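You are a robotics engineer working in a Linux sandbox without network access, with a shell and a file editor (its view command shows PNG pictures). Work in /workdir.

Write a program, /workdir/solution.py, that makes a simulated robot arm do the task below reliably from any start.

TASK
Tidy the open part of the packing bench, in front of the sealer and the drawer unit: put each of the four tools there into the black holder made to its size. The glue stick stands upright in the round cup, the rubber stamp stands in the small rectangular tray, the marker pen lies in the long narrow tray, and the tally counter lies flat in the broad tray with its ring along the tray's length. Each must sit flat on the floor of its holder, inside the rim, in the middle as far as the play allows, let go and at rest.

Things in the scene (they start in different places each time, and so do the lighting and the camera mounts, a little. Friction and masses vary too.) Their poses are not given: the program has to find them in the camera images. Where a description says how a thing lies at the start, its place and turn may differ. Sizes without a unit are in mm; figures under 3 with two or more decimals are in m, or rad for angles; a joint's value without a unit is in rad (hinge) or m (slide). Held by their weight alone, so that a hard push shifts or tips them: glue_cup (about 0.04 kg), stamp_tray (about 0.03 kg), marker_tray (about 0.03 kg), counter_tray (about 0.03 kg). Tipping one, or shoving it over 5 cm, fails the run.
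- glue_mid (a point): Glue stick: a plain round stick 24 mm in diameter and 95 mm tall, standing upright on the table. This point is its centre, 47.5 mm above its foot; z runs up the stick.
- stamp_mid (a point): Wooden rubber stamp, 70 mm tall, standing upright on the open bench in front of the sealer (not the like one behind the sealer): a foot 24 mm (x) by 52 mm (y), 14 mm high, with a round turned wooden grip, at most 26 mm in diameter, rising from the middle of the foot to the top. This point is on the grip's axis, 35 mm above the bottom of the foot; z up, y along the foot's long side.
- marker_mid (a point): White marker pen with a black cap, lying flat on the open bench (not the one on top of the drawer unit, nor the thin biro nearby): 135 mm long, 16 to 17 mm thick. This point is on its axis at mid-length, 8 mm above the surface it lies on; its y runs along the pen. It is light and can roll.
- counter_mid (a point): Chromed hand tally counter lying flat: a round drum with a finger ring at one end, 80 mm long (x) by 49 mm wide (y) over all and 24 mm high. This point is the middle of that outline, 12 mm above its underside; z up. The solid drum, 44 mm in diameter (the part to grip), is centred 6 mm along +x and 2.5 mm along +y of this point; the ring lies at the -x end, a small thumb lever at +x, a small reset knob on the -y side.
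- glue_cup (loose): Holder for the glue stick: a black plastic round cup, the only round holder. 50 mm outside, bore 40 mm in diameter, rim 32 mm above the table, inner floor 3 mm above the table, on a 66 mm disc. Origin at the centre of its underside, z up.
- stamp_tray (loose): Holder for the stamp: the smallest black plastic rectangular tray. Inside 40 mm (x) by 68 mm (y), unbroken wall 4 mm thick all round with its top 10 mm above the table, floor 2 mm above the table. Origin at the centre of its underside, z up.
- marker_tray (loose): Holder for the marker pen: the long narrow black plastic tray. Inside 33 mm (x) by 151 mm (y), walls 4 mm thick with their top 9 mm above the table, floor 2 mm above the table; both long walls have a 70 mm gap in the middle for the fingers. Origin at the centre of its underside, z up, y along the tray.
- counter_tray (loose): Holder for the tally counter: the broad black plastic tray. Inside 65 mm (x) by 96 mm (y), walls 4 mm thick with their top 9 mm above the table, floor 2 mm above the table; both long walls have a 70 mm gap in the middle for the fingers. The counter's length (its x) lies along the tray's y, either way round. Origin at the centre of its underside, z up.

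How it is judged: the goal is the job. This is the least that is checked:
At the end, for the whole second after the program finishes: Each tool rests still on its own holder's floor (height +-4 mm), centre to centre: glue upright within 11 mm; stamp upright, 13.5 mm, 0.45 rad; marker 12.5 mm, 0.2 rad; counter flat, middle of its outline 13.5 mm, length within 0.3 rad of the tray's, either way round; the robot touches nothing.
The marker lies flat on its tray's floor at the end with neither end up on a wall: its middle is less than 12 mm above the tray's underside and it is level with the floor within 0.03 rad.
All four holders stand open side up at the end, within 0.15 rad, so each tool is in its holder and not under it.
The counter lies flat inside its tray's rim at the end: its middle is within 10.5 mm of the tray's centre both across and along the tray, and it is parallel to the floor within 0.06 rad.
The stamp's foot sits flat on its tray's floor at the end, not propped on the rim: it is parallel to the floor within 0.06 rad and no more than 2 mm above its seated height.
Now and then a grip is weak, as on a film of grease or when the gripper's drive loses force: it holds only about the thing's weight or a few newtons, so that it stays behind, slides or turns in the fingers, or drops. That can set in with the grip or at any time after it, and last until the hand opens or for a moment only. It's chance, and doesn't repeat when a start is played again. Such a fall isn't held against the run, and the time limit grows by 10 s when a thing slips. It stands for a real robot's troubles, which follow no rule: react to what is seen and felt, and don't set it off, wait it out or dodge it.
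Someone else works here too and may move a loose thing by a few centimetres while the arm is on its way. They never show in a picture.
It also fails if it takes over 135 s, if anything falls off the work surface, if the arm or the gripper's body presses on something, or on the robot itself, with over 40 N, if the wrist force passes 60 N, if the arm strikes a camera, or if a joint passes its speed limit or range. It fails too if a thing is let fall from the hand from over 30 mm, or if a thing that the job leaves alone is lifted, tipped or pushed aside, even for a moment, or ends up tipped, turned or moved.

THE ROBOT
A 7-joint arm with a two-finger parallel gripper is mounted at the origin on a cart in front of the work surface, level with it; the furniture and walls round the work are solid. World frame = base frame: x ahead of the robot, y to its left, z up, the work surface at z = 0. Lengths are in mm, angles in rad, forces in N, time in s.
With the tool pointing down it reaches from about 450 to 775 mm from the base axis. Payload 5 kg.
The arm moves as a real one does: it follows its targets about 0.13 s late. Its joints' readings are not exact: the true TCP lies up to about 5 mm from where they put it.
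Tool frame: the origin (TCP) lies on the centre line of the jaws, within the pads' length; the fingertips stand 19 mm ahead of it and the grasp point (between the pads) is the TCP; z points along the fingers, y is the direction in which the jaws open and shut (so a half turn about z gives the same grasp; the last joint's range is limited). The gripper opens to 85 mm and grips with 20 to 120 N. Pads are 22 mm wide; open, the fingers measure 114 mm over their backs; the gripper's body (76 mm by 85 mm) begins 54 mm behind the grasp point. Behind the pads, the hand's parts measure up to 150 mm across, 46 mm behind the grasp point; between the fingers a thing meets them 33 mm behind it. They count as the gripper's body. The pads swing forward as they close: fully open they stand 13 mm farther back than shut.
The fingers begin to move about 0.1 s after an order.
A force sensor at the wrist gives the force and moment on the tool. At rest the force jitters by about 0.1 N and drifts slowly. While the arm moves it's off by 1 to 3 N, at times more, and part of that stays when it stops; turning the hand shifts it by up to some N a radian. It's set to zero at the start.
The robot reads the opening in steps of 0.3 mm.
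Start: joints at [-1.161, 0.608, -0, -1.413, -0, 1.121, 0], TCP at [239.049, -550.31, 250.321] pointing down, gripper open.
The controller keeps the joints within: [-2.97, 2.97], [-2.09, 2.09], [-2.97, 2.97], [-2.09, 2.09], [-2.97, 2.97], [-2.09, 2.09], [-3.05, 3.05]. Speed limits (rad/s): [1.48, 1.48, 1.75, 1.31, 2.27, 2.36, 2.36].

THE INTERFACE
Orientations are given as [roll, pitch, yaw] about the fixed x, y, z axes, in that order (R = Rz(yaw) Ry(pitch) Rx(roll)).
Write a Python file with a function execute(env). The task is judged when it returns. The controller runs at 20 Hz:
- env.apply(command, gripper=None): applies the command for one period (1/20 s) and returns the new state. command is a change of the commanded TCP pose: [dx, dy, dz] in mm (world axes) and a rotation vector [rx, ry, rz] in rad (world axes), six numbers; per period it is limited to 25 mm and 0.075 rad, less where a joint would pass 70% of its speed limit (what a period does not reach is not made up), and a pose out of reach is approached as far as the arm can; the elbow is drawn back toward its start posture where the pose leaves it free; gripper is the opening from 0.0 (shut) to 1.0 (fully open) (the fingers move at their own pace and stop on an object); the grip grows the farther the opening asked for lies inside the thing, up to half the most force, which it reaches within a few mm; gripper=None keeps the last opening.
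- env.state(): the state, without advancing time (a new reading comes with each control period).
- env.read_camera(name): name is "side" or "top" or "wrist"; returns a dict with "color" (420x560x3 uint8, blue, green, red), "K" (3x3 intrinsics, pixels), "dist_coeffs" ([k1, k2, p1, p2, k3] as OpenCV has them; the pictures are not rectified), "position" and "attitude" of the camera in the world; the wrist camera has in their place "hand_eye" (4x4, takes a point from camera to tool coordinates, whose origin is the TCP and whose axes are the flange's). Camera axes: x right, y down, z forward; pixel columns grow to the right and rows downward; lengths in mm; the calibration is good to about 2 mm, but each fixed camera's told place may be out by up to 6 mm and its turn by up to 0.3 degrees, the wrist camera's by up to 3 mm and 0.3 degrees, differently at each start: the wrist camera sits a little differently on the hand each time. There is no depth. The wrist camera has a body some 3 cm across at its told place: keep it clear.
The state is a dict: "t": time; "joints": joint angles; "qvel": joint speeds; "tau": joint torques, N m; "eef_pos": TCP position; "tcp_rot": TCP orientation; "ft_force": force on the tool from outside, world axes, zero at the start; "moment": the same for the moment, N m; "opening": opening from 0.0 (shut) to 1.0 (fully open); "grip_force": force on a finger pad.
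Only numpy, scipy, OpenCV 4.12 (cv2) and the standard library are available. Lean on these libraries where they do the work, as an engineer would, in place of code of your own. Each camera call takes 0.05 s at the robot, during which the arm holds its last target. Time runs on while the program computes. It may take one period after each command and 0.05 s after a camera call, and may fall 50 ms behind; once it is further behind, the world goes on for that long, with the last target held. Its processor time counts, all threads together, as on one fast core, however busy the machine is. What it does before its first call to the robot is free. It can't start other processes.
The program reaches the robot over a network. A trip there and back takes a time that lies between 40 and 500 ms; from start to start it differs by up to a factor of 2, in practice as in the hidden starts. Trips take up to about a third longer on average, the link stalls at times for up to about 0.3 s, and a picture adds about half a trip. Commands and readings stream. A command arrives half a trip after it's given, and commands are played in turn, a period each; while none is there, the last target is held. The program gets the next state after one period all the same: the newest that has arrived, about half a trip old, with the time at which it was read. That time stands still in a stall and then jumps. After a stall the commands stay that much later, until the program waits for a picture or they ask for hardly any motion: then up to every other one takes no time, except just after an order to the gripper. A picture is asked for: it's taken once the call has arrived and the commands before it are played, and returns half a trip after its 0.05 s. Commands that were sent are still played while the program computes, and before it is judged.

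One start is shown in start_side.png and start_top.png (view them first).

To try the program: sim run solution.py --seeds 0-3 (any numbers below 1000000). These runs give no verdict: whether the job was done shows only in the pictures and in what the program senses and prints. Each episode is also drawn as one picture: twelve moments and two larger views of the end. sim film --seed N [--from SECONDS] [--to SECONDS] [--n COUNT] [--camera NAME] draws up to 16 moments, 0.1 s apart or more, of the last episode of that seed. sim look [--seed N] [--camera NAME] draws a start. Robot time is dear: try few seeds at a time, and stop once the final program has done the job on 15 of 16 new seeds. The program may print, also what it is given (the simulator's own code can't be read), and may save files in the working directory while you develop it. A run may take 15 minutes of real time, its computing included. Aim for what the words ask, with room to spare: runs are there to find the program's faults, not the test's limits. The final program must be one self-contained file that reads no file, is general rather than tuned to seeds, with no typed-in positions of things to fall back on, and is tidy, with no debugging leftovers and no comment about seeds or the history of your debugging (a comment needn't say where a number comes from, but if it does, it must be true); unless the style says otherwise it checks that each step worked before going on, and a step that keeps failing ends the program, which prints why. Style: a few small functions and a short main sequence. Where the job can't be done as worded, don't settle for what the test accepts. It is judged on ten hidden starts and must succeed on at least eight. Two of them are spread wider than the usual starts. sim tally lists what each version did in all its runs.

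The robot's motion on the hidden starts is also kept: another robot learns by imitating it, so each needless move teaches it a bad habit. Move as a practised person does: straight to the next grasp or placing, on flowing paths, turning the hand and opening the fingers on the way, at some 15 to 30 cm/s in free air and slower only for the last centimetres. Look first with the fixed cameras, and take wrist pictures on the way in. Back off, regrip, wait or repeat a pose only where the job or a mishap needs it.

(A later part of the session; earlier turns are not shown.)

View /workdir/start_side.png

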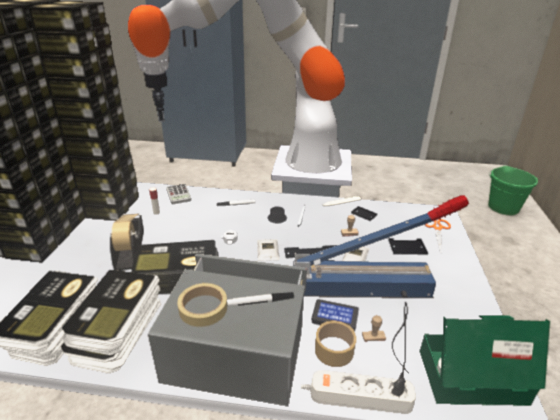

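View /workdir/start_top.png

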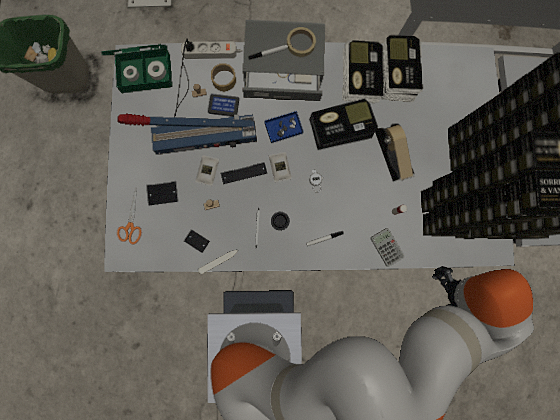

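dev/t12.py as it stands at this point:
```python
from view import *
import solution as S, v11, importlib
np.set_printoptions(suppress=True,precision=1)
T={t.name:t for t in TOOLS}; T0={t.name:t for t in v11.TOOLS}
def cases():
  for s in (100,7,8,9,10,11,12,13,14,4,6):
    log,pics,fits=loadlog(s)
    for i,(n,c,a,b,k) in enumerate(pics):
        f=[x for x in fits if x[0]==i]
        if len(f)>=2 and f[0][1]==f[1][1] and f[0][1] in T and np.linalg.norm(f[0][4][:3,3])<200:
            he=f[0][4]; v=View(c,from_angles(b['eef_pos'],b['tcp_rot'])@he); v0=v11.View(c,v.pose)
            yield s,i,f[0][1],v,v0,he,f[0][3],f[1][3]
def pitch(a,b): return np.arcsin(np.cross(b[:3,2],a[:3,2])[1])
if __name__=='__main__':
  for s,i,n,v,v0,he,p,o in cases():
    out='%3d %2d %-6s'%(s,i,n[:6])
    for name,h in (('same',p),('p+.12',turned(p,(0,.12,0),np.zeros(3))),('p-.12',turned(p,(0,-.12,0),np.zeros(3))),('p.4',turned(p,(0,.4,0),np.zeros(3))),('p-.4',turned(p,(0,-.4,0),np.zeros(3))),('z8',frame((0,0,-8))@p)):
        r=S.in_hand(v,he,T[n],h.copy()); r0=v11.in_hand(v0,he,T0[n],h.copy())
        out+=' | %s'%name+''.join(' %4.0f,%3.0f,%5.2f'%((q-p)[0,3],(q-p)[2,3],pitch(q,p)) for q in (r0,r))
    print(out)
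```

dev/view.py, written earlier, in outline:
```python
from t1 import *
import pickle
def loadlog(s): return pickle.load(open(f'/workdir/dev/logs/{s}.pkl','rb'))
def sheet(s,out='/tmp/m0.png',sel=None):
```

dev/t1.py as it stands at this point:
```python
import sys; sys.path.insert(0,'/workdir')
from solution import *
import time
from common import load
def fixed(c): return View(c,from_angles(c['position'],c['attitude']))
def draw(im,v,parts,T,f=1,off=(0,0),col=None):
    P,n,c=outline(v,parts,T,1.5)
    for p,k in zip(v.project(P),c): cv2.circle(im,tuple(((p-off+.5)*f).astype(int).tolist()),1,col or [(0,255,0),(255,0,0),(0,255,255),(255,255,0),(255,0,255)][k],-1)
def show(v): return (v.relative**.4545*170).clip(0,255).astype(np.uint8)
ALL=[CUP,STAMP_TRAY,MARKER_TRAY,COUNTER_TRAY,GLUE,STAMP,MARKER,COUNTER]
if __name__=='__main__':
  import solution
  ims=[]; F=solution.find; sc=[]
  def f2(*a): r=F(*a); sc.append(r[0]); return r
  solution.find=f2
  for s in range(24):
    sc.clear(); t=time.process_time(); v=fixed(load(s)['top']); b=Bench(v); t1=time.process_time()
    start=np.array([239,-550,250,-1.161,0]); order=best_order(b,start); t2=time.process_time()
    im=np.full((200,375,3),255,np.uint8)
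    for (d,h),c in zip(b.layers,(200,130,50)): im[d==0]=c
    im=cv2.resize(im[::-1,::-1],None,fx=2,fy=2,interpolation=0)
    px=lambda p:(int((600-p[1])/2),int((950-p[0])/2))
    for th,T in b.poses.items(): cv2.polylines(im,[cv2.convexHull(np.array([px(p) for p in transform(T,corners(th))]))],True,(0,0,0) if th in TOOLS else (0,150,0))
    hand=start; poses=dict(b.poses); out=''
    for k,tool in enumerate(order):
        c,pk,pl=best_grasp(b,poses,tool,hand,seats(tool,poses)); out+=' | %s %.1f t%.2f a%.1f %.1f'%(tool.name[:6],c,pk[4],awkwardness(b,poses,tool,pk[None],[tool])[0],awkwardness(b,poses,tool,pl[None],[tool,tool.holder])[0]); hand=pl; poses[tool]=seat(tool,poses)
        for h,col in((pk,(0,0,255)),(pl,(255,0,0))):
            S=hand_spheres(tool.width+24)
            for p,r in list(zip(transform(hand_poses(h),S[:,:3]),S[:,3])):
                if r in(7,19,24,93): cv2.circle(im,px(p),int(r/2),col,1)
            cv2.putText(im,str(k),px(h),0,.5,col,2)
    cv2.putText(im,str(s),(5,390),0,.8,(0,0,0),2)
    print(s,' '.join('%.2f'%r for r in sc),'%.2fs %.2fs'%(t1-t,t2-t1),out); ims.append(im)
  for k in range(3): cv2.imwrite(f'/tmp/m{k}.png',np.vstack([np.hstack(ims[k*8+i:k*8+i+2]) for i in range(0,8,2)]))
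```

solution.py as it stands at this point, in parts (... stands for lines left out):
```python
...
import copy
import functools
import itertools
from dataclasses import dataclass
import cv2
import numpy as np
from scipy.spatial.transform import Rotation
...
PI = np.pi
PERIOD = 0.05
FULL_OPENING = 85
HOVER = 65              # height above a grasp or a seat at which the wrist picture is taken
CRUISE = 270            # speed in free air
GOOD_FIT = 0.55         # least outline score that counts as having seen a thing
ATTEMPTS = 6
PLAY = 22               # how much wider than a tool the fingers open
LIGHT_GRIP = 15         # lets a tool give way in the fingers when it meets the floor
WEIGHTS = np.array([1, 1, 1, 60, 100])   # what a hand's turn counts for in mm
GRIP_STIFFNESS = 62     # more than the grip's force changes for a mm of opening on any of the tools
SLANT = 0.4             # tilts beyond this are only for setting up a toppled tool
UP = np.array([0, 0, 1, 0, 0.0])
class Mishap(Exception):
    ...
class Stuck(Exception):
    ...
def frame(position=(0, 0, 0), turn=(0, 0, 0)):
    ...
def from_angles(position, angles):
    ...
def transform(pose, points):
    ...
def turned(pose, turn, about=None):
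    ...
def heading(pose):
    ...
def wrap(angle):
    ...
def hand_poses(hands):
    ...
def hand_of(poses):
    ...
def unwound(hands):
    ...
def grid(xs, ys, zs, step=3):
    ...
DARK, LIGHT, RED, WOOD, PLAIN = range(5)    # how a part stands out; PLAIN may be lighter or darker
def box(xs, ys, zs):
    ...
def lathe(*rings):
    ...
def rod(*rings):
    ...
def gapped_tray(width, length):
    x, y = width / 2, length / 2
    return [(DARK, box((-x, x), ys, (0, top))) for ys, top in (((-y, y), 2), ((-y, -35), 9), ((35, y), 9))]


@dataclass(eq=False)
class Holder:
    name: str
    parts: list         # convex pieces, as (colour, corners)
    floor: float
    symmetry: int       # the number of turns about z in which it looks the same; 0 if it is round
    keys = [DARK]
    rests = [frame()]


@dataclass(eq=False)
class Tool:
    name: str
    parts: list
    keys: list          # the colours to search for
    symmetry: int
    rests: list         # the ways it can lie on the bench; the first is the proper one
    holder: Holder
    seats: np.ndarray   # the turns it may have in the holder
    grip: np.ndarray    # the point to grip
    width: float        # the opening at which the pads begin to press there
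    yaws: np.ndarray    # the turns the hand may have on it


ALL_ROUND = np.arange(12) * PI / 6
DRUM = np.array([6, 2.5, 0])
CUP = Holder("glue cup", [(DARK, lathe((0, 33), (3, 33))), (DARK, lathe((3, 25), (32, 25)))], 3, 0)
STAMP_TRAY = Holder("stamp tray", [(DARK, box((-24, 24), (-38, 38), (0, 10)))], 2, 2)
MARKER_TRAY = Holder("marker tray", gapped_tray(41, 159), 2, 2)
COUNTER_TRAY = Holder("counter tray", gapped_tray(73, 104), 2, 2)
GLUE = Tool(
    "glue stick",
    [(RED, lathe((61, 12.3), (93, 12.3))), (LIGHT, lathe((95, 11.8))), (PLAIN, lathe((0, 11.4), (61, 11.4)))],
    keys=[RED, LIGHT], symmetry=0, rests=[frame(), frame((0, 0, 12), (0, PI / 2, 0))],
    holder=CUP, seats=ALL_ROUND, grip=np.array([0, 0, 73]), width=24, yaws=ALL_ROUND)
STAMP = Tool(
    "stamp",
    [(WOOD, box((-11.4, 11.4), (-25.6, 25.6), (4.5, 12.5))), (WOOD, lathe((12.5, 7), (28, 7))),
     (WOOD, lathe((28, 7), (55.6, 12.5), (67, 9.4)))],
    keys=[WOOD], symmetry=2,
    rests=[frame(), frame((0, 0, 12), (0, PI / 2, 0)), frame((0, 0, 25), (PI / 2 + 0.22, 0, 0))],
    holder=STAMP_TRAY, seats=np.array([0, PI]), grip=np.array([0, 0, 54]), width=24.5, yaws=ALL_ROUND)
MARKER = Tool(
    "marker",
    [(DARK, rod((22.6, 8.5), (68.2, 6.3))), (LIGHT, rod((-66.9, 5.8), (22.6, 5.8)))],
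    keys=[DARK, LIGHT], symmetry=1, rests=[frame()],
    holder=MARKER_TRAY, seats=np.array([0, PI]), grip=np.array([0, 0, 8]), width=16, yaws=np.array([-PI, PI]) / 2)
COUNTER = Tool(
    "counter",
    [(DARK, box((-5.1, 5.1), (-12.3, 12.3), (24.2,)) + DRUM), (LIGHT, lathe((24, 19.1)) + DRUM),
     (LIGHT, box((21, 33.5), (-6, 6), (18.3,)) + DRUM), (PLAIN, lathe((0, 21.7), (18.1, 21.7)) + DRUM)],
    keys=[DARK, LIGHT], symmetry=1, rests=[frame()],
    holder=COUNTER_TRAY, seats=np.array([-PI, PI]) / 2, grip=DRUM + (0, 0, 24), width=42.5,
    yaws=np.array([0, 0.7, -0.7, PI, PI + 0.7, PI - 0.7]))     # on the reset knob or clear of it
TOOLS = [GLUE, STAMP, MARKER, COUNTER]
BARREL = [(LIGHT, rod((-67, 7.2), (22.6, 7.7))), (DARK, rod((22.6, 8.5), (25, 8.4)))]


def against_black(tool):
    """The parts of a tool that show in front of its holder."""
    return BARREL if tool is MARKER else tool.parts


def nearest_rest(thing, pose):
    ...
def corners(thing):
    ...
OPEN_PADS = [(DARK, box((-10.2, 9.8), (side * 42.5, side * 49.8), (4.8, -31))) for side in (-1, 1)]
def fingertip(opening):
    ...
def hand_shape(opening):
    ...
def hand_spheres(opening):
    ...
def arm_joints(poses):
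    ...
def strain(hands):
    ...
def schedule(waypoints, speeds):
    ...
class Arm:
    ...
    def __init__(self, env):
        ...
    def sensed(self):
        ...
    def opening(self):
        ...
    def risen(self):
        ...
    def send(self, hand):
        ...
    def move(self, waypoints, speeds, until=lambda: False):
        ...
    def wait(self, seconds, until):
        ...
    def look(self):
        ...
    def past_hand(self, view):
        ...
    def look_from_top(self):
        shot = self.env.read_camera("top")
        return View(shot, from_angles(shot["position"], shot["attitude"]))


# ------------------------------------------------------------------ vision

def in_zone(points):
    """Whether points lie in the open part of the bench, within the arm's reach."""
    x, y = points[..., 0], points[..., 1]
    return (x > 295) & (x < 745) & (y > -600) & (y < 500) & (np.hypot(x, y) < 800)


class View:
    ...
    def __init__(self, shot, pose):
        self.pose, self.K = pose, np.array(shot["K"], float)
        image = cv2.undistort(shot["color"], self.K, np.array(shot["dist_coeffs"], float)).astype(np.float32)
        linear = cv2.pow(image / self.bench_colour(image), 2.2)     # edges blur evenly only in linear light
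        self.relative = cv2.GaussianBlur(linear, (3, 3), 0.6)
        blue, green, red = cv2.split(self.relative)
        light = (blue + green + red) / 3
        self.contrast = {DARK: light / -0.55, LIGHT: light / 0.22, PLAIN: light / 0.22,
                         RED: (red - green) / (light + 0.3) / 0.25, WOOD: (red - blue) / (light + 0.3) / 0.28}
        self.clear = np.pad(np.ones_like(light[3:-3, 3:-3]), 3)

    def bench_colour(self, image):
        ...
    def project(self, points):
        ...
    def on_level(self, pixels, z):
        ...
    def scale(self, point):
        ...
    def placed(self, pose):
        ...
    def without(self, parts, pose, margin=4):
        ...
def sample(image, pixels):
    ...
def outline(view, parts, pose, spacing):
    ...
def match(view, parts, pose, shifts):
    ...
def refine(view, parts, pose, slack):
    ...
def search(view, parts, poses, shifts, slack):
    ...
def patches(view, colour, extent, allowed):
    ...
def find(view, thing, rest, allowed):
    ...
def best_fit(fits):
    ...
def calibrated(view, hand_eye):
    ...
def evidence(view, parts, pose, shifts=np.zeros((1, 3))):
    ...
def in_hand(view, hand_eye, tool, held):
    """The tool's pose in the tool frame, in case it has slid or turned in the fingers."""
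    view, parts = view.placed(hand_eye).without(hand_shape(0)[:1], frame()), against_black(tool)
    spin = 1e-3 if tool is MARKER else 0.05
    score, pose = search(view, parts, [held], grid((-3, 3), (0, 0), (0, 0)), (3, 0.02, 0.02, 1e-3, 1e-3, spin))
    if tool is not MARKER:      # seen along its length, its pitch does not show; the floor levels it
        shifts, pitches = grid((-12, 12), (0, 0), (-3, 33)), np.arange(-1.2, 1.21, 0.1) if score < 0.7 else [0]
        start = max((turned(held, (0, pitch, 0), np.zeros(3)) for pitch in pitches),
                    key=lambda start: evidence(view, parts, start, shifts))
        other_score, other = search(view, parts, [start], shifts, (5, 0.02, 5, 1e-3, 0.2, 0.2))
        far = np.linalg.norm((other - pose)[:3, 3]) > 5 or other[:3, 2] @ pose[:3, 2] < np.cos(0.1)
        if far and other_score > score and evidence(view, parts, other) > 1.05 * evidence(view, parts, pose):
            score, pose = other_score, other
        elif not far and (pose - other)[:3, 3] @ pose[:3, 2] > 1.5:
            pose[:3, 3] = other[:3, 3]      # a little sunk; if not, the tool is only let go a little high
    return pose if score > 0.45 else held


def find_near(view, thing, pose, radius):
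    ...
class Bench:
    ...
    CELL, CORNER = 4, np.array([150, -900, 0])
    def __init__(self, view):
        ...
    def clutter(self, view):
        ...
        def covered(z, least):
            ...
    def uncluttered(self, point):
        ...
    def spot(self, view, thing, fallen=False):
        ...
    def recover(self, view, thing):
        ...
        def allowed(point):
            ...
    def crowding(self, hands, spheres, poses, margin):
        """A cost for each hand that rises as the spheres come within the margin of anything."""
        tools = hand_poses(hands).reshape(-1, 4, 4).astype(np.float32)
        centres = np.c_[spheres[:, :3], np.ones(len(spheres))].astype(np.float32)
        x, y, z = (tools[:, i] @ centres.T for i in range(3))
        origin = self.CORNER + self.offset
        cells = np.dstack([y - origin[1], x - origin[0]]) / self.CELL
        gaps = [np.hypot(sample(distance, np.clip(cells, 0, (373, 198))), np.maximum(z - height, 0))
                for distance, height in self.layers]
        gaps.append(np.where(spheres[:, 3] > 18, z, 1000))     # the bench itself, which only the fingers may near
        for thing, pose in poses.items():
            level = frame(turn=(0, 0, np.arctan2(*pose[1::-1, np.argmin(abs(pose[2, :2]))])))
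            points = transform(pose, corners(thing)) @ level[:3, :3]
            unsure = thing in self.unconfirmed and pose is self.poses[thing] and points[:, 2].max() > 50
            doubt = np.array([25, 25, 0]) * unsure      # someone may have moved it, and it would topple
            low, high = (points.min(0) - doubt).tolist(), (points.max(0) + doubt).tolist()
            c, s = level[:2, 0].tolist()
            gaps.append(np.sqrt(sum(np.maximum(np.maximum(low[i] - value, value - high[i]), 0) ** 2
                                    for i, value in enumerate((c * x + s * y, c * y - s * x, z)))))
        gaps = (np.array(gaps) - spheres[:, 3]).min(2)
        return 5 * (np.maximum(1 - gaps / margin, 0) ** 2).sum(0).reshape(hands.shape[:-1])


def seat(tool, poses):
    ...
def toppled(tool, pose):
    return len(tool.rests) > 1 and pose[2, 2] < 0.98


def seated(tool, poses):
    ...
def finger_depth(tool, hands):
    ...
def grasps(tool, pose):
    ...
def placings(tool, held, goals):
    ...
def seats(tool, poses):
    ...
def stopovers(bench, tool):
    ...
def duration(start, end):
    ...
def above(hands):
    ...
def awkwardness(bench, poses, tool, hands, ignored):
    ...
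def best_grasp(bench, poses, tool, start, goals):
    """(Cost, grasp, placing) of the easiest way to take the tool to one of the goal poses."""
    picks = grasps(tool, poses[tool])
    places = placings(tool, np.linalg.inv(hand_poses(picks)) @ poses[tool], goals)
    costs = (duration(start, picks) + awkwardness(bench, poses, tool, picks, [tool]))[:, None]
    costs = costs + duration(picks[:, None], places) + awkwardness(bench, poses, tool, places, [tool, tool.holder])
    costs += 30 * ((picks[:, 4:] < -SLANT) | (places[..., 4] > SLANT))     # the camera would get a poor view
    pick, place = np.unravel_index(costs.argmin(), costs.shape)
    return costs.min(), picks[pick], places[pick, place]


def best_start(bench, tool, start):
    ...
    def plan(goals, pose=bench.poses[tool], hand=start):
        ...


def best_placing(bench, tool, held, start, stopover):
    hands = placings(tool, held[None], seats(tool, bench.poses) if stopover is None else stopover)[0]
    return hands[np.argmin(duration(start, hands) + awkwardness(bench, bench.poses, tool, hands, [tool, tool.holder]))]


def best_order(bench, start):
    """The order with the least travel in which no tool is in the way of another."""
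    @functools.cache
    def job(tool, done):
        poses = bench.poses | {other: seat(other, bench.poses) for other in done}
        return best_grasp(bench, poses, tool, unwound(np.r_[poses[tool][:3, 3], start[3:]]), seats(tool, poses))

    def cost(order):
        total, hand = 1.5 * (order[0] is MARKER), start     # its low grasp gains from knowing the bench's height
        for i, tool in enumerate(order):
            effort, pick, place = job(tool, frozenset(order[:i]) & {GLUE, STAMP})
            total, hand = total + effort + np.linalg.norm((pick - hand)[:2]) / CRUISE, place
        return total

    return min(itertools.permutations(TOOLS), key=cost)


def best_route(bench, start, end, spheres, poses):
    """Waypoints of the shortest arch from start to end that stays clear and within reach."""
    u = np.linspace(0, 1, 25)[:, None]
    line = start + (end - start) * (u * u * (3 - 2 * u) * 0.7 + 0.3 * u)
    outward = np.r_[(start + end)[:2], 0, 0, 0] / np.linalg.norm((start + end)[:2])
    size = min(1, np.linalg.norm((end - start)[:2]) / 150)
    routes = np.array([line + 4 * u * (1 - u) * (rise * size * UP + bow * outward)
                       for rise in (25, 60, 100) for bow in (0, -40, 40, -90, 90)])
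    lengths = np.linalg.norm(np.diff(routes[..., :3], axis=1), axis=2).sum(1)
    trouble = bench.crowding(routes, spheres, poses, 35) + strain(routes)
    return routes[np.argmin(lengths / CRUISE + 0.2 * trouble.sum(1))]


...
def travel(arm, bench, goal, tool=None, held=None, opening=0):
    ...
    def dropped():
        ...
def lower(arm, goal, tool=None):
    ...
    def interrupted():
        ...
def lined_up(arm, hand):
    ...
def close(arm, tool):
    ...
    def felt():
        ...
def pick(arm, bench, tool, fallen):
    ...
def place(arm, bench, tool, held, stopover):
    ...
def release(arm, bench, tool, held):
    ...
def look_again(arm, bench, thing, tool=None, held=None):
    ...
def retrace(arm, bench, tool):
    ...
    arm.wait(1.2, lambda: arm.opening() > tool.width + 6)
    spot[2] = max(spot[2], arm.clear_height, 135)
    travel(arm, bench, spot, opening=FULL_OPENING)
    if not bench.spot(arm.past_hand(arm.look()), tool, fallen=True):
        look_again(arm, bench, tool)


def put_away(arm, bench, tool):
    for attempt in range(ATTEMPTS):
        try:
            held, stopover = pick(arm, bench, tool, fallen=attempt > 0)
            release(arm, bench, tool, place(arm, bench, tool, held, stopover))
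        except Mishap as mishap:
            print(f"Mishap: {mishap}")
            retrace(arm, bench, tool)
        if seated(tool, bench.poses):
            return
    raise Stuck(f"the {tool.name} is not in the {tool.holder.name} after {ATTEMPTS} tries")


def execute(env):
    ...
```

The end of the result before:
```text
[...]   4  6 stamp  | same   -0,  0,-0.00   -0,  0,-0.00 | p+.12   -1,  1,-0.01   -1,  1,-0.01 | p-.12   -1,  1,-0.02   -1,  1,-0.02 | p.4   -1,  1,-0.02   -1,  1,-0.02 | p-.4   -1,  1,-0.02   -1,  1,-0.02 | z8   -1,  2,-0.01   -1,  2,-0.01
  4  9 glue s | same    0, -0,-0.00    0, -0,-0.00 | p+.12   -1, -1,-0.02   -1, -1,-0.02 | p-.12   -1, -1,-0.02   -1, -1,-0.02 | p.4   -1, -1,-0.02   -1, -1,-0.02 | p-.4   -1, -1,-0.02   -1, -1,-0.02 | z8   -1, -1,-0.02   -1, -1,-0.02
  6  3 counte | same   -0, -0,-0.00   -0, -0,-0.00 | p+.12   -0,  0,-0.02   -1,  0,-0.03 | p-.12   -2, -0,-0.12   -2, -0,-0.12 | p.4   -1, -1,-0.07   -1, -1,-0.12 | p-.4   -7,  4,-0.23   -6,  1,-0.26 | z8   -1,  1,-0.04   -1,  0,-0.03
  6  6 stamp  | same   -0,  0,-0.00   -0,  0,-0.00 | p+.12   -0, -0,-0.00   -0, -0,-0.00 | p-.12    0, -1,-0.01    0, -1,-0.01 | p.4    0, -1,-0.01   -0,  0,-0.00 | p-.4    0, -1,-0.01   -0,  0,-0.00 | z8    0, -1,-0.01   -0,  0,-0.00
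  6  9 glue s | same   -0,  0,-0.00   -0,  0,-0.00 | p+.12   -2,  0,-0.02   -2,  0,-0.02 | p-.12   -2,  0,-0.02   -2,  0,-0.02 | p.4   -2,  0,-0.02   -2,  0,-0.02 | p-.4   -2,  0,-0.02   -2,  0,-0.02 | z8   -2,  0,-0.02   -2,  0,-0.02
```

```bash
cd /workdir && python3 - <<'P'
s=open('dev/v11.py').read()
def rep(a,b):
    global s
    assert s.count(a)==1,a; s=s.replace(a,b)
rep('''        far = np.linalg.norm((other - pose)[:3, 3]) > 5 or other[:3, 2] @ pose[:3, 2] < np.cos(0.1)
        if far and other_score > score:
''','''        pivot = np.arccos(min(1, other[:3, 2] @ pose[:3, 2]))
        far = np.linalg.norm((other - pose)[:3, 3]) > 5 or pivot > 0.1
        if far and other_score > score + 0.08 * (pivot > 0.06):     # a false pivot can gain by hiding weak edges
''')
open('solution.py','w').write(s)
P
cd dev; python3 t12.py | cut -c1-250 | awk -F'|' '{print $1"|"$2"|"$3"|"$4"|"$7}'; cat > t13.py <<'P'
from view import *
np.set_printoptions(suppress=True,precision=1,linewidth=200)
log,pics,fits=loadlog(100); b=Bench(fixed(pics[1][1])); start=np.array([239,-550,250,-1.161,0])
g=grasps(GLUE,b.poses[GLUE]); print(g[::5,3]); print(awkwardness(b,b.poses,GLUE,g,[GLUE]).reshape(12,5).T); print(duration(start,g).reshape(12,5).T)
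P
python3 t13.py
```

```text
100  3 glue s | same   -9, -5,-0.11    0, -0, 0.00 | p+.12  -14,-11,-0.19  -14,-11,-0.19 | p-.12  -14,-10,-0.19  -11, -3,-0.12 | z8  -20,-15,-0.28    4, -8,-0.00
100  4 glue s | same   -0,  0,-0.00   -0,  0,-0.00 | p+.12   11,  3, 0.12   11,  3, 0.12 | p-.12  -10, -4,-0.12  -10, -4,-0.12 | z8  -12,-10,-0.17  -12,-10,-0.17
100  5 glue s | same   12,  1, 0.11   -0, -0, 0.00 | p+.12   11,  4, 0.12   11,  4, 0.12 | p-.12   -5, -7,-0.09   -5, -7,-0.09 | z8   12,  1, 0.11   12,  1, 0.11
100  6 glue s | same   38, 28, 0.59   38, 28, 0.59 | p+.12   45,  5, 0.47   45,  5, 0.47 | p-.12   38, 26, 0.58   38, 26, 0.58 | z8   19, -7, 0.15   19, -7, 0.15
  7  5 glue s | same   -0, -0, 0.00   -0, -0, 0.00 | p+.12   -2,  1, 0.02   -5, -9, 0.12 | p-.12   -0,  9,-0.12   -0,  9,-0.12 | z8   -2,  1, 0.02   -2,  1, 0.02
  7  8 glue s | same    0,  0, 0.00    0,  0, 0.00 | p+.12    2, -6, 0.25    5, -6, 0.12 | p-.12   -4,  6,-0.12   -4,  6,-0.12 | z8   -0,  2, 0.07   -0,  2, 0.07
  7 16 stamp  | same    0,  0, 0.00    0,  0, 0.00 | p+.12    6, -1, 0.12    6, -1, 0.12 | p-.12   -6,  0,-0.12   -6,  0,-0.12 | z8    0, -8, 0.00    0, -8, 0.00
  7 19 stamp  | same   -0,  0,-0.00   -0,  0,-0.00 | p+.12   -1,  4,-0.03   -1,  4,-0.03 | p-.12   -0,  7,-0.12   -0,  7,-0.12 | z8   -0,  2,-0.02   -0,  2,-0.02
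  7 22 stamp  | same   -3, -2,-0.26   -4, -0,-0.00 | p+.12   -9,  5, 0.21   -9,  5, 0.21 | p-.12   -2, -3,-0.24   -2, -3,-0.24 | z8   -2, -4,-0.24   -2, -4,-0.24
  7 23 stamp  | same    0,  0, 0.00    0,  0, 0.00 | p+.12   -0,  0, 0.00    2, -4, 0.12 | p-.12   -0,  1,-0.01   -0,  1,-0.01 | z8   -0,  1, 0.02   -0,  1, 0.02
  7 28 counte | same   -2, -0,-0.00   -2, -0,-0.00 | p+.12    0,  0, 0.12    0,  0, 0.12 | p-.12   -3, -1,-0.12   -3, -1,-0.12 | z8    3, -5, 0.00    3, -5, 0.00
  8  5 stamp  | same   -4,  5, 0.23   -4,  5, 0.23 | p+.12   -3,  4, 0.23   -3,  4, 0.23 | p-.12   -3,  2, 0.24   -3,  2, 0.24 | z8   -3,  3, 0.23    6, -8, 0.00
  8  6 stamp  | same    0,  0, 0.00    0,  0, 0.00 | p+.12    2, -3, 0.12    2, -3, 0.12 | p-.12    1, -2, 0.03    1, -2, 0.03 | z8    1, -3, 0.04    1, -3, 0.04
  8 11 counte | same    5, -5, 0.11    0, -0, 0.00 | p+.12    5, -5, 0.13    5, -5, 0.13 | p-.12    3, -3, 0.04   -2, -1,-0.12 | z8    5, -5, 0.11    3, -8, 0.00
  8 14 counte | same   -4,  1,-0.14   -0,  0,-0.00 | p+.12    9,  2, 1.38    9,  2, 1.38 | p-.12   -6,  3,-0.12   -6,  3,-0.12 | z8   -8,  4,-0.24   -8,  4,-0.24
  8 15 counte | same   -4, -0,-0.22   -1, -0, 0.00 | p+.12   -4, -2,-0.23   -4, -2,-0.23 | p-.12   -2, -1,-0.12   -2, -1,-0.12 | z8   -3, -1,-0.21   -3, -1,-0.21
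  8 28 glue s | same   -0,  0, 0.00   -0,  0, 0.00 | p+.12    4, -8, 0.12    4, -8, 0.12 | p-.12   -1, -1, 0.15   -5,  7,-0.12 | z8   -1, -1, 0.14   -1, -1, 0.14
  9  3 stamp  | same   -0, -0,-0.00   -0, -0,-0.00 | p+.12   -1,  1, 0.01   -1,  1, 0.01 | p-.12   -1, -0,-0.12   -1, -0,-0.12 | z8    1, -3,-0.00    1, -3,-0.00
  9  6 glue s | same    0,  0,-0.00    0,  0,-0.00 | p+.12   -2,  1,-0.02   -2,  1,-0.02 | p-.12   -2,  1,-0.02   -2,  1,-0.02 | z8   -2,  1,-0.02   -2,  1,-0.02
  9 12 counte | same    0,  0,-0.00    0,  0,-0.00 | p+.12    2, -1, 0.12    2, -1, 0.12 | p-.12   -2,  1,-0.12   -2,  1,-0.12 | z8    4, -8, 0.00    4, -8, 0.00
 10  3 counte | same   -0, -0,-0.00   -0, -0,-0.00 | p+.12   -0, -1,-0.02    3,  1, 0.12 | p-.12   -3, -1,-0.12   -3, -1,-0.12 | z8   -0, -1,-0.02   -0, -1,-0.02
 10  6 stamp  | same   -0, -0,-0.00   -0, -0,-0.00 | p+.12    0, -2,-0.03    0, -2,-0.03 | p-.12   -2, -0,-0.12   -2, -0,-0.12 | z8    0, -2,-0.03    0, -2,-0.03
 10  9 glue s | same    0,  0,-0.00    0,  0,-0.00 | p+.12   -2,  0,-0.02   -2,  0,-0.02 | p-.12   -2,  0,-0.02   -2,  0,-0.02 | z8   -2, -0,-0.02   -2, -0,-0.02
 11  3 stamp  | same   -0,  0,-0.00   -0,  0,-0.00 | p+.12   -0,  1, 0.00   -0,  1, 0.00 | p-.12   -0,  0,-0.00   -0,  0,-0.00 | z8   -0, -0,-0.01   -0, -0,-0.01
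 11  9 counte | same   -2,  2, 0.00   -2,  2, 0.00 | p+.12   -2,  2,-0.03    3,  0, 0.12 | p-.12   -2,  2,-0.12   -2,  2,-0.12 | z8   -2,  2,-0.03   -2,  2,-0.03
 11 12 glue s | same   -0,  0,-0.00   -0,  0,-0.00 | p+.12   -2,  0,-0.02   -2,  0,-0.02 | p-.12   -2,  0,-0.02   -2,  0,-0.02 | z8   -2, -0,-0.02   -2, -0,-0.02
 12  3 glue s | same   -0, -0,-0.00   -0, -0,-0.00 | p+.12   -1, -1,-0.01   -1, -1,-0.01 | p-.12   -1, -0,-0.01   -1, -0,-0.01 | z8   -1, -1,-0.02   -1, -1,-0.02
 12  9 stamp  | same    1,  0,-0.00    1,  0,-0.00 | p+.12    0, -2,-0.05    0, -2,-0.05 | p-.12   -1, -0,-0.12   -1, -0,-0.12 | z8    0, -2,-0.05    0, -2,-0.05
 12 12 counte | same    0, -0,-0.00    0, -0,-0.00 | p+.12    3,  0, 0.12    3,  0, 0.12 | p-.12   -3, -1,-0.12   -3, -1,-0.12 | z8    4, -8, 0.00    4, -8, 0.00
 13  3 counte | same   -0, -0,-0.00   -0, -0,-0.00 | p+.12    0, -2,-0.03    0, -2,-0.03 | p-.12   -2, -1,-0.12   -2, -1,-0.12 | z8    0, -2,-0.03    0, -2,-0.03
 13  9 stamp  | same   -0,  0,-0.00   -0,  0,-0.00 | p+.12   -0, -1,-0.02   -0, -1,-0.02 | p-.12   -1, -1,-0.12   -1, -1,-0.12 | z8   -0, -1,-0.02   -0, -1,-0.02
 13 13 glue s | same   -0,  0,-0.00   -0,  0,-0.00 | p+.12   -2,  1,-0.02   -2,  1,-0.02 | p-.12   -2,  1,-0.02   -2,  1,-0.02 | z8   -2,  0,-0.02   -2,  0,-0.02
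 14  3 glue s | same   -0,  0,-0.00   -0,  0,-0.00 | p+.12   -1,  0,-0.01   -1,  0,-0.01 | p-.12   -1,  0,-0.01   -9,  1,-0.12 | z8   -1,  0,-0.01   -1,  0,-0.01
 14  6 stamp  | same    0, -0,-0.00    0, -0,-0.00 | p+.12    0, -1,-0.03    0, -1,-0.03 | p-.12   -4,  1,-0.12   -4,  1,-0.12 | z8    0, -3,-0.04    0, -3,-0.04
 14 12 counte | same   -5,  7,-0.03   -5,  7,-0.03 | p+.12   -4,  6,-0.01   -4,  6,-0.01 | p-.12   -4,  5,-0.03   -4,  5,-0.03 | z8  -13, 13,-0.23  -13, 13,-0.23
  4  3 counte | same   -0, -0,-0.00   -0, -0,-0.00 | p+.12   -1,  0,-0.03    3, -1, 0.12 | p-.12   -2,  1,-0.12   -2,  1,-0.12 | z8   -1,  0,-0.04   -1,  0,-0.04
  4  6 stamp  | same   -0,  0,-0.00   -0,  0,-0.00 | p+.12   -1,  1,-0.01   -1,  1,-0.01 | p-.12   -1,  1,-0.02   -1,  1,-0.02 | z8   -1,  2,-0.01   -1,  2,-0.01
  4  9 glue s | same    0, -0,-0.00    0, -0,-0.00 | p+.12   -1, -1,-0.02   -1, -1,-0.02 | p-.12   -1, -1,-0.02   -1, -1,-0.02 | z8   -1, -1,-0.02   -1, -1,-0.02
  6  3 counte | same   -0, -0,-0.00   -0, -0,-0.00 | p+.12   -0,  0,-0.02    3,  0, 0.12 | p-.12   -2, -0,-0.12   -2, -0,-0.12 | z8   -1,  1,-0.04   -1,  1,-0.04
  6  6 stamp  | same   -0,  0,-0.00   -0,  0,-0.00 | p+.12   -0, -0,-0.00   -0, -0,-0.00 | p-.12    0, -1,-0.01    0, -1,-0.01 | z8    0, -1,-0.01    0, -1,-0.01
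  6  9 glue s | same   -0,  0,-0.00   -0,  0,-0.00 | p+.12   -2,  0,-0.02   -2,  0,-0.02 | p-.12   -2,  0,-0.02   -9, -0,-0.12 | z8   -2,  0,-0.02   -2,  0,-0.02
[-0.1  0.5  1.   1.5  2.  -3.7 -3.2 -2.7 -2.2 -1.6 -1.1 -0.6]
[[ 59.    5.8   0.6   0.6   4.4   3.4  23.8  82.6 172.6 184.7 194.  177.7]
 [ 48.3  16.2   1.7   0.5  11.7  16.9  39.7  76.2 111.9 132.  119.1  85.6]
 [ 43.5  39.7  33.9  33.5  48.2  48.5  43.5  39.7  35.4  35.6  35.6  38.5]
 [ 39.7  76.2 107.2 126.8 130.4  97.2  48.3  16.2   5.   14.7  15.3  11. ]
 [ 23.8  82.6 172.6 177.4 200.9 178.1  59.    5.8   0.6   2.    3.    2.6]]
[[1.3 1.7 2.2 2.7 3.2 2.6 2.1 1.6 1.3 1.2 1.1 1.2]
 [1.3 1.6 2.2 2.7 3.2 2.6 2.1 1.5 1.3 1.1 1.1 1.2]
 [1.3 1.6 2.1 2.7 3.2 2.6 2.  1.5 1.2 1.1 1.1 1.2]
 [1.3 1.6 2.2 2.7 3.2 2.6 2.1 1.5 1.3 1.1 1.1 1.2]
 [1.3 1.7 2.2 2.7 3.2 2.6 2.1 1.6 1.3 1.2 1.1 1.2]]
```

```bash
cd /workdir && python3 - <<'P'
s=open('solution.py').read()
def rep(a,b):
    global s
    assert s.count(a)==1,a; s=s.replace(a,b)
rep('''    costs += 30 * ((picks[:, 4:] < -SLANT) | (places[..., 4] > SLANT))     # the camera would get a poor view
''','''    costs += 30 * ((picks[:, 4:] < -SLANT) | (places[..., 4] > SLANT))     # the camera would get a poor view
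    if tool in TALL and not toppled(tool, goals[0]):    # seen end on, it would not show whether it leans
        costs += 30 * places[..., 4].clip(0) ** 2
''')
rep('''TOOLS = [GLUE, STAMP, MARKER, COUNTER]
''','''TOOLS = [GLUE, STAMP, MARKER, COUNTER]
TALL = {GLUE, STAMP}
''')
rep('''    return len(tool.rests) > 1 and pose[2, 2] < 0.98
''','''    return tool in TALL and pose[2, 2] < 0.98
''')
rep('''            unsure = thing in self.unconfirmed and pose is self.poses[thing] and points[:, 2].max() > 50
''','''            unsure = thing in TALL & self.unconfirmed and pose is self.poses[thing]
''')
a=s.index('def best_order('); b=s.index('def best_route(')
s=s[:a]+'''def best_order(bench, tools, start):
    """The order with the least travel in which no tool is in the way of another."""
    @functools.cache
    def job(tool, done):
        poses = bench.poses | {other: seat(other, bench.poses) for other in done}
        return best_grasp(bench, poses, tool, unwound(np.r_[poses[tool][:3, 3], start[3:]]), seats(tool, poses))

    def cost(order):
        total = 1.5 * (order[0] is MARKER and not bench.heights)    # its low grasp gains from a measured height
        hand = start
        for i, tool in enumerate(order):
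            effort, pick, place = job(tool, frozenset(order[:i]) & TALL)
            total, hand = total + effort + np.linalg.norm((pick - hand)[:2]) / CRUISE, place
        return total

    return min(itertools.permutations(tools), key=cost)


'''+s[b:]
a=s.index('def put_away(')
s=s[:a]+'''def put_away(arm, bench, tool, fallen):
    """Make one try at a tool; True if it is then seen seated in its holder."""
    try:
        held, stopover = pick(arm, bench, tool, fallen)
        release(arm, bench, tool, place(arm, bench, tool, held, stopover))
    except Mishap as mishap:
        print(f"Mishap: {mishap}")
        retrace(arm, bench, tool)
    return seated(tool, bench.poses)


def execute(env):
    arm, tries = Arm(env), dict.fromkeys(TOOLS, 0)
    try:
        bench = Bench(arm.look_from_top())
        while tries:
            tool = best_order(bench, tries, arm.hand)[0]
            tries[tool] += 1
            if put_away(arm, bench, tool, fallen=tries[tool] > 1):
                del tries[tool]
            elif tries[tool] == ATTEMPTS:
                raise Stuck(f"the {tool.name} is not in the {tool.holder.name} after {ATTEMPTS} tries")
        arm.move([arm.risen()], 170)
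    except Stuck as reason:
        print(f"Giving up: {reason}")
'''
open('solution.py','w').write(s)
P
cd dev; sed -i 's/best_order(b,start)/best_order(b,TOOLS,start)/' t1.py; python3 t1.py | cut -d'|' -f2- | grep -E "t-?0\.[13]"; cat > t14.py <<'P'
from view import *
T={t.name:t for t in ALL}
res={}
for s in (100,7,8,9,10,11,12,13,14):
    log,pics,fits=loadlog(s); lv=[]
    for i,(n,c,a,b,k) in enumerate(pics):
        f=[x for x in fits if x[0]==i and np.linalg.norm(x[4][:3,3])>200]
        if n!='wrist' or not f: continue
        j,name,sc,P,VP,clear=f[0]
        v=View(c,VP); im=cv2.undistort(c['color'],v.K,np.array(c['dist_coeffs'])).astype(np.float32); level=np.median(v.bench_colour(im)[100:300,200:360]); lv.append(int(level))
        if sc<0.75 or name not in T or P[2,2]<.9 or not 0<P[2,3]<3: continue
        row=[]
        for target in (level,230,245,255,275):
            c2=dict(c,color=(c['color']*(target/level)).clip(0,255).astype(np.uint8)); v=View(c2,VP); v.clear=np.unpackbits(clear).reshape(420,560).astype(np.float32)
            q,Q=find_near(v,T[name],frame((4,-4,0))@P,60); row.append((q,np.linalg.norm((Q-P)[:2,3]),(Q-P)[2,3]))
        res.setdefault(name,[]).append(row)
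    print(s,lv)
for n,r in res.items():
    r=np.array(r); print('%-13s'%n,len(r),'min score',r[...,0].min(0).round(2),'xy',r[...,1].max(0).round(1),'z',r[...,2].mean(0).round(1),abs(r[...,2]).max(0).round(1))
P
python3 t14.py
```

```text
 glue s 3.6 t0.00 a0.0 0.0 | counte 3.7 t0.17 a0.2 0.2 | marker 2.5 t0.00 a0.0 0.0 | stamp 2.3 t0.00 a0.0 0.0
 glue s 2.5 t0.00 a0.0 0.0 | stamp 2.8 t0.00 a0.0 0.0 | marker 4.9 t0.00 a0.0 0.0 | counte 2.8 t-0.17 a0.3 0.2
 glue s 4.0 t0.00 a0.0 0.0 | marker 3.2 t0.00 a0.0 0.0 | counte 2.6 t0.00 a0.0 0.0 | stamp 3.2 t0.17 a0.2 0.4
 stamp 4.5 t-0.17 a0.2 0.3 | counte 3.0 t0.00 a0.0 0.0 | glue s 3.0 t0.00 a0.0 0.0 | marker 1.7 t0.00 a0.0 0.0
 stamp 2.5 t0.00 a0.0 0.0 | glue s 2.4 t-0.17 a0.2 0.2 | marker 3.1 t0.00 a0.0 0.0 | counte 2.2 t0.00 a0.0 0.0
 stamp 3.3 t0.00 a0.0 0.0 | marker 4.9 t0.17 a0.2 0.2 | counte 3.0 t0.00 a0.0 0.1 | glue s 1.7 t0.00 a0.0 0.0
 counte 4.2 t0.17 a0.2 0.2 | marker 1.7 t0.00 a0.0 0.0 | stamp 2.0 t0.00 a0.0 0.0 | glue s 2.8 t0.00 a0.0 0.0
 glue s 5.7 t-0.17 a0.2 0.2 | stamp 4.4 t-0.17 a0.2 0.2 | marker 2.4 t0.00 a0.0 0.0 | counte 1.3 t0.00 a0.0 0.0
 stamp 3.2 t0.00 a0.0 0.0 | glue s 3.2 t-0.17 a0.2 0.2 | counte 2.3 t0.00 a0.1 0.0 | marker 3.3 t0.00 a0.0 0.1
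 counte 3.3 t0.00 a0.0 0.0 | marker 2.1 t0.00 a0.0 0.0 | glue s 3.0 t0.00 a0.0 0.0 | stamp 3.0 t-0.17 a0.2 0.2
 stamp 3.7 t0.17 a0.2 0.2 | counte 4.2 t0.17 a0.4 0.2 | glue s 1.8 t0.00 a0.0 0.0 | marker 2.1 t0.00 a0.0 0.0
 glue s 2.4 t0.00 a0.0 0.0 | marker 5.1 t-0.34 a2.7 0.6 | counte 2.4 t0.00 a0.0 0.0 | stamp 1.8 t0.00 a0.0 0.0
100 [232, 156, 158, 158, 152, 157, 157, 172, 178, 172]
7 [188, 169, 213, 144, 152, 238, 231, 149, 170, 185, 168, 186, 142, 154, 140, 156, 150, 144, 207, 185, 168, 156, 131, 138, 166, 178]
8 [148, 167, 171, 236, 235, 209, 142, 161, 173, 173, 176, 178, 174, 168, 174, 154, 144, 145, 138, 145, 138, 145, 138, 145, 138, 145, 235, 236]
9 [156, 183, 173, 155, 195, 190, 169, 193, 219, 156, 189, 200]
10 [131, 154, 163, 137, 154, 147, 151, 157, 163, 142, 193, 190]
11 [150, 173, 163, 174, 163, 187, 141, 165, 181, 167, 183, 177]
12 [140, 171, 179, 159, 163, 184, 147, 162, 155, 149, 154, 170]
13 [178, 196, 174, 152, 188, 204, 152, 160, 162, 159, 162, 167, 166]
14 [129, 180, 168, 128, 157, 149, 142, 138, 155, 125, 141, 149]
glue cup      12 min score [0.9 0.9 0.9 0.9 0.9] xy [4.3 4.3 4.3 4.3 4.6] z [-0.1 -0.1 -0.1 -0.2 -0.8] [3.5 3.5 3.5 3.5 3.8]
glue stick    9 min score [0.81 0.76 0.67 0.59 0.49] xy [0.4 0.5 0.4 0.3 0.6] z [-0.2  0.7  0.8 -0.2 -1.3] [1.3 1.3 1.7 1.6 1.9]
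marker        7 min score [0.94 0.94 0.78 0.64 0.46] xy [0.3 0.6 0.7 0.6 0.5] z [ 0.2  1.3  1.5  1.  -0.1] [0.9 2.  2.2 1.5 0.6]
marker tray   7 min score [0.86 0.86 0.86 0.86 0.86] xy [0.3 0.3 0.3 0.3 0.3] z [ 0.5  0.5  0.5  0.4 -0.3] [0.9 0.9 0.9 0.7 0.7]
stamp         7 min score [0.94 0.94 0.94 0.94 0.94] xy [0.5 0.5 0.5 0.5 0.4] z [-0.1 -0.1 -0.1 -0.1 -0. ] [1.2 1.2 1.2 1.1 0.7]
stamp tray    11 min score [0.76 0.76 0.76 0.76 0.76] xy [0.8 0.8 0.8 0.9 1.1] z [ 0.1  0.1  0.1 -0.  -0.5] [0.8 0.8 0.8 0.9 1.4]
counter       9 min score [0.87 0.81 0.52 0.39 0.29] xy [0.5 1.5 1.8 1.4 4.3] z [ 0.5  2.   1.8  0.5 -1. ] [1.7 3.7 4.5 3.6 2.3]
counter tray  10 min score [0.92 0.92 0.92 0.92 0.92] xy [0.3 0.3 0.3 0.2 0.2] z [ 0.4  0.4  0.4  0.3 -0.1] [0.8 0.8 0.8 0.7 0.6]
```

```bash
cd /workdir/dev; cat > t15.py <<'P'
from view import *
rows=[]
pt={'glue stick':(0,0,95),'marker':(0,-20,15),'barrel':(0,10,15),'counter':(6+12,2.5,24)}
for s in (100,2,3,4,5,6,7,8,9,10,11,12,13,14):
    log,pics,fits=loadlog(s)
    for i,(n,c,a,b,k) in enumerate(pics):
        f=[x for x in fits if x[0]==i]
        if n!='wrist' or not f: continue
        j,name,sc,P,VP,clear=f[0]
        if name not in pt or sc<.6 or abs(P[2,2])<.9: continue
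        v=View(c,VP if np.linalg.norm(VP[:3,3])>200 else from_angles(b['eef_pos'],b['tcp_rot'])@VP); im=cv2.undistort(c['color'],v.K,np.array(c['dist_coeffs'])).astype(np.float32)
        bc=v.bench_colour(im); v.pose=VP; u=v.project(transform(P,np.array(pt[name],float))).round().astype(int)
        rows.append((name[:4].replace('barr','mark'),int(bc[u[1],u[0]].mean()),int(im[u[1]-2:u[1]+3,u[0]-2:u[0]+3].mean()),round(float(sc),2),s,i))
for n in('glue','mark','coun'): print(n,' '.join('%d>%d(%.2f)'%r[1:4] for r in sorted(rows) if r[0]==n))
P
python3 t15.py
```

```text
glue 130>167(0.90) 137>166(0.74) 140>159(0.81) 146>175(0.61) 147>174(0.64) 147>184(0.91) 148>189(0.84) 150>180(0.82) 153>192(0.65) 155>190(0.90) 155>192(0.79) 156>188(0.88) 159>199(0.73) 160>179(0.81) 161>195(0.76) 161>201(0.88) 162>182(0.84) 165>188(0.75) 165>193(0.84) 166>197(0.85) 166>199(0.86) 167>209(0.82) 167>210(0.82) 169>191(0.81) 171>217(0.84) 172>206(0.80) 176>200(0.83) 178>215(0.84) 179>208(0.77) 180>200(0.85) 187>213(0.79) 189>210(0.81) 193>221(0.82) 193>222(0.85) 194>220(0.83) 201>225(0.89) 222>225(0.77) 222>228(0.76) 228>183(0.76) 230>243(0.65)
mark 136>177(0.97) 141>175(0.96) 142>162(0.73) 143>183(0.94) 147>188(0.98) 150>194(0.97) 153>193(0.98) 157>205(0.77) 158>181(0.82) 158>205(0.97) 163>207(0.61) 165>208(0.75) 172>207(0.98) 174>212(0.97) 176>217(1.00) 179>225(0.73) 180>218(0.67) 186>229(0.81) 187>230(0.70) 188>218(0.78) 189>227(0.98) 189>230(0.97) 191>213(0.83) 192>228(0.64) 198>240(0.81) 199>227(0.65) 202>232(0.97) 203>223(0.62) 225>231(0.96) 234>241(0.81)
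coun 126>160(0.96) 132>174(0.94) 138>167(0.90) 139>178(0.92) 142>175(0.84) 146>179(0.85) 150>183(0.90) 151>194(0.92) 152>198(0.90) 154>186(0.95) 155>197(0.93) 156>189(0.93) 157>183(0.88) 157>185(0.90) 158>184(0.85) 161>180(0.89) 163>206(0.91) 163>210(0.94) 167>204(0.77) 169>200(0.88) 169>212(0.69) 172>207(0.75) 173>210(0.72) 174>183(0.89) 174>194(0.80) 174>205(0.68) 175>213(0.61) 176>208(0.99) 178>208(0.86) 179>200(0.90) 179>216(0.73) 179>216(0.81) 179>225(0.91) 183>221(0.82) 185>225(0.87) 186>229(0.81) 188>216(0.90) 188>228(0.88) 190>192(0.82) 190>213(0.85) 191>220(0.90) 195>228(0.98) 198>224(0.89) 200>232(0.83) 210>220(0.79)
```

```bash
cd /workdir && cp solution.py dev/v12.py && python3 - <<'P'
s=open('solution.py').read()
def rep(a,b):
    global s
    assert s.count(a)==1,a; s=s.replace(a,b)
rep('''        image = cv2.undistort(shot["color"], self.K, np.array(shot["dist_coeffs"], float)).astype(np.float32)
''','''        image = cv2.undistort(cv2.LUT(shot["color"], TONES), self.K, np.array(shot["dist_coeffs"], float))
''')
rep('''def in_zone(points):''','''TONES = np.r_[np.arange(190), 190 - 68 * np.log(1 - np.arange(66) / 68)].astype(np.float32)    # unflattens highlights


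def in_zone(points):''')
open('solution.py','w').write(s)
P
cd dev; cat > t16.py <<'P'
from view import *
import v12, solution as S
res={}
def fwd(x): return np.where(x<190,x,190+68*(1-np.exp(-(x-190)/68))).clip(0,255)
rng=np.random.default_rng(0)
for s in (100,7,8,9,10,11,12,13,14):
    log,pics,fits=loadlog(s)
    for i,(n,c,a,b,k) in enumerate(pics):
        f=[x for x in fits if x[0]==i and np.linalg.norm(x[4][:3,3])>200]
        if n!='wrist' or not f: continue
        j,name,sc,P,VP,clear=f[0]
        if sc<0.64 or name not in [t.name for t in ALL] or P[2,2]<.9 or not -1<P[2,3]<3: continue
        v=View(c,VP); im=S.TONES[c['color']]; level=np.median(v.bench_colour(im)[100:300,200:360]); row=[]
        for M in (v12,S):
          th={t.name:t for t in M.TOOLS+[t.holder for t in M.TOOLS]}[name]
          for target in (level,250,275,310):
            c2=c if target==level else dict(c,color=(fwd(im*(target/level))+rng.normal(0,1,im.shape)).clip(0,255).astype(np.uint8)); v=M.View(c2,VP); v.clear=np.unpackbits(clear).reshape(420,560).astype(np.float32)
            q,Q=M.find_near(v,th,frame((4,-4,0))@P,60); row.append((q,np.linalg.norm((Q-P)[:2,3]),Q[2,3]))
        row=np.array(row); row[:,2]-=row[0,2]
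        if level>215: print(s,i,name,int(level),row[[0,4]].round(2).tolist())
        res.setdefault(name,[]).append(row)
np.set_printoptions(linewidth=220)
for n,r in res.items():
    r=np.array(r); print('%-13s'%n,len(r),'min score',r[...,0].min(0).round(2),'z',r[...,2].mean(0).round(1),abs(r[...,2]).max(0).round(1))
P
python3 t16.py; python3 t10.py | head -24 | cut -c1-60; python3 t1.py | cut -c1-56
```

```text
100 2 glue stick 257 [[0.66, 0.14, 0.0], [0.78, 0.18, 0.24]]
7 8 glue cup 277 [[1.0, 0.06, 0.0], [1.0, 0.96, 0.83]]
8 5 stamp tray 268 [[1.0, 0.18, 0.0], [1.0, 1.08, 0.85]]
8 6 stamp tray 266 [[1.0, 0.43, 0.0], [0.99, 1.52, 0.69]]
8 28 glue cup 266 [[0.96, 4.3, 0.0], [0.96, 3.66, 0.58]]
glue stick    10 min score [0.66 0.63 0.59 0.55 0.78 0.78 0.77 0.77] z [ 0.  -0.2 -0.8 -1.4 -0.  -0.  -0.1  0. ] [0.  1.1 1.9 2.5 0.4 0.5 0.6 0.5]
glue cup      12 min score [0.9 0.9 0.9 0.9 0.9 0.9 0.9 0.9] z [ 0.  -0.7 -1.2 -1.9  0.1  0.1  0.1  0.1] [0.  1.2 1.9 2.7 0.8 0.8 0.8 0.8]
marker        7 min score [0.94 0.87 0.74 0.61 0.94 0.94 0.94 0.94] z [ 0.   0.5 -0.4 -1.6 -0.1 -0.1 -0.1  0. ] [0.  1.4 1.4 2.3 0.3 0.3 0.5 0.2]
marker tray   7 min score [0.86 0.86 0.86 0.86 0.86 0.86 0.86 0.86] z [ 0.  -1.  -1.6 -2.4  0.  -0.  -0.  -0. ] [0.  1.2 2.  3.  0.  0.  0.  0.1]
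stamp         8 min score [0.94 0.94 0.95 0.94 0.94 0.94 0.94 0.94] z [ 0.   0.1  0.2  0.4 -0.  -0.   0.   0. ] [0.  0.7 1.2 1.7 0.  0.1 0.1 0.1]
stamp tray    11 min score [0.76 0.75 0.75 0.75 0.76 0.76 0.76 0.76] z [ 0.  -0.6 -1.  -1.6  0.1  0.1  0.1  0.1] [0.  1.1 1.7 2.4 0.9 0.8 0.8 0.8]
counter       10 min score [0.74 0.59 0.5  0.42 0.74 0.74 0.74 0.75] z [ 0.  -0.  -0.9 -2.2 -0.  -0.1 -0.1 -0.1] [0.  2.  2.8 4.8 0.3 0.2 0.2 0.6]
counter tray  10 min score [0.92 0.92 0.91 0.91 0.92 0.92 0.92 0.92] z [ 0.  -0.7 -1.1 -1.6 -0.  -0.  -0.  -0. ] [0.  0.7 1.2 1.7 0.1 0.1 0.  0.1]
0 0.02 0.62 0.51 0.34 0.59 0.52 0.71 0.44 0.55
1 0.23 0.63 0.37 0.32 0.60 0.49 0.65 0.57 0.48
2 0.04 0.62 0.42 0.34 0.56 0.56 0.66 0.49 0.45
3 0.02 0.59 0.42 0.32 0.57 0.52 0.66 0.58 0.51
4 0.01 0.55 0.46 0.28 0.63 0.57 0.68 0.61 0.49
5 0.02 0.65 0.33 0.34 0.61 0.46 0.68 0.61 0.46
6 0.02 0.62 0.54 0.32 0.57 0.44 0.69 0.55 0.41
7 0.03 0.57 0.37 0.33 0.62 0.46 0.63 0.61 0.49
8 0.13 0.62 0.47 0.33 0.59 0.46 0.70 0.47 0.53
9 0.02 0.51 0.53 0.33 0.62 0.59 0.69 0.55 0.69
10 0.20 0.61 0.55 0.33 0.59 0.43 0.60 0.53 0.49
11 0.02 0.58 0.53 0.31 0.55 0.50 0.65 0.38 0.48
12 0.02 0.65 0.37 0.32 0.63 0.49 0.70 0.57 0.49
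13 1.80 0.47 0.54 0.42 0.58 0.47 0.69 0.58 0.43
14 0.05 0.60 0.39 0.34 0.58 0.47 0.68 0.56 0.50
15 0.06 0.58 0.52 0.34 0.58 0.42 0.69 0.61 0.43
16 1.93 0.60 0.51 0.33 0.62 0.46 0.68 0.63 0.43
17 0.01 0.60 0.52 0.31 0.56 0.45 0.66 0.58 0.42
18 0.02 0.61 0.55 0.35 0.60 0.49 0.68 0.56 0.52
19 0.03 0.61 0.63 0.33 0.62 0.47 0.68 0.62 0.44
20 0.01 0.59 0.59 0.34 0.65 0.53 0.73 0.55 0.55
21 0.02 0.65 0.51 0.34 0.64 0.44 0.67 0.63 0.37
22 0.02 0.65 0.52 0.33 0.64 0.50 0.68 0.63 0.47
23 0.04 0.64 0.58 0.34 0.46 0.57 0.68 0.32 0.48
0 1.00 1.00 1.00 1.00 0.79 1.00 0.95 0.97 0.83s 0.08s  |
1 1.00 1.00 0.99 1.00 0.71 1.00 0.97 0.90 0.65s 0.07s  |
2 1.00 1.00 1.00 1.00 0.77 0.99 0.97 0.90 0.59s 0.07s  |
3 1.00 1.00 0.99 1.00 0.70 0.99 1.00 0.97 0.73s 0.07s  |
4 1.00 1.00 1.00 0.99 0.78 1.00 0.98 0.92 0.60s 0.07s  |
5 1.00 1.00 1.00 1.00 0.73 1.00 0.98 0.79 0.59s 0.07s  |
6 1.00 0.99 1.00 1.00 0.72 0.97 0.96 0.76 0.58s 0.08s  |
7 1.00 1.00 1.00 1.00 0.72 1.00 1.00 0.84 0.63s 0.07s  |
8 1.00 1.00 1.00 1.00 0.79 1.00 0.99 0.92 0.62s 0.07s  |
9 1.00 1.00 1.00 1.00 0.73 0.99 0.96 0.97 0.67s 0.08s  |
10 1.00 1.00 1.00 1.00 0.75 0.99 0.98 0.94 0.64s 0.08s  
11 1.00 1.00 1.00 0.99 0.71 0.99 0.93 0.96 0.63s 0.07s  
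12 1.00 1.00 1.00 0.99 0.75 1.00 0.99 0.90 0.60s 0.07s  
13 1.00 1.00 1.00 1.00 0.71 1.00 0.96 0.82 0.57s 0.07s  
14 1.00 1.00 1.00 1.00 0.73 0.99 0.99 0.88 0.64s 0.07s  
15 1.00 1.00 1.00 0.99 0.76 1.00 1.00 0.80 0.56s 0.07s  
16 1.00 1.00 0.99 1.00 0.72 1.00 0.95 0.90 0.57s 0.07s  
17 1.00 0.99 1.00 1.00 0.73 1.00 0.96 0.89 0.56s 0.07s  
18 1.00 1.00 1.00 1.00 0.79 0.99 0.99 0.98 0.71s 0.07s  
19 1.00 1.00 1.00 1.00 0.78 1.00 0.96 0.78 0.59s 0.07s  
20 1.00 1.00 1.00 1.00 0.72 0.97 0.85 0.94 0.70s 0.07s  
21 1.00 1.00 0.99 1.00 0.72 0.97 0.94 0.95 0.58s 0.07s  
22 1.00 1.00 1.00 1.00 0.82 0.99 0.98 0.81 0.61s 0.07s  
23 1.00 1.00 1.00 0.99 0.74 1.00 0.95 0.96 0.69s 0.07s
```

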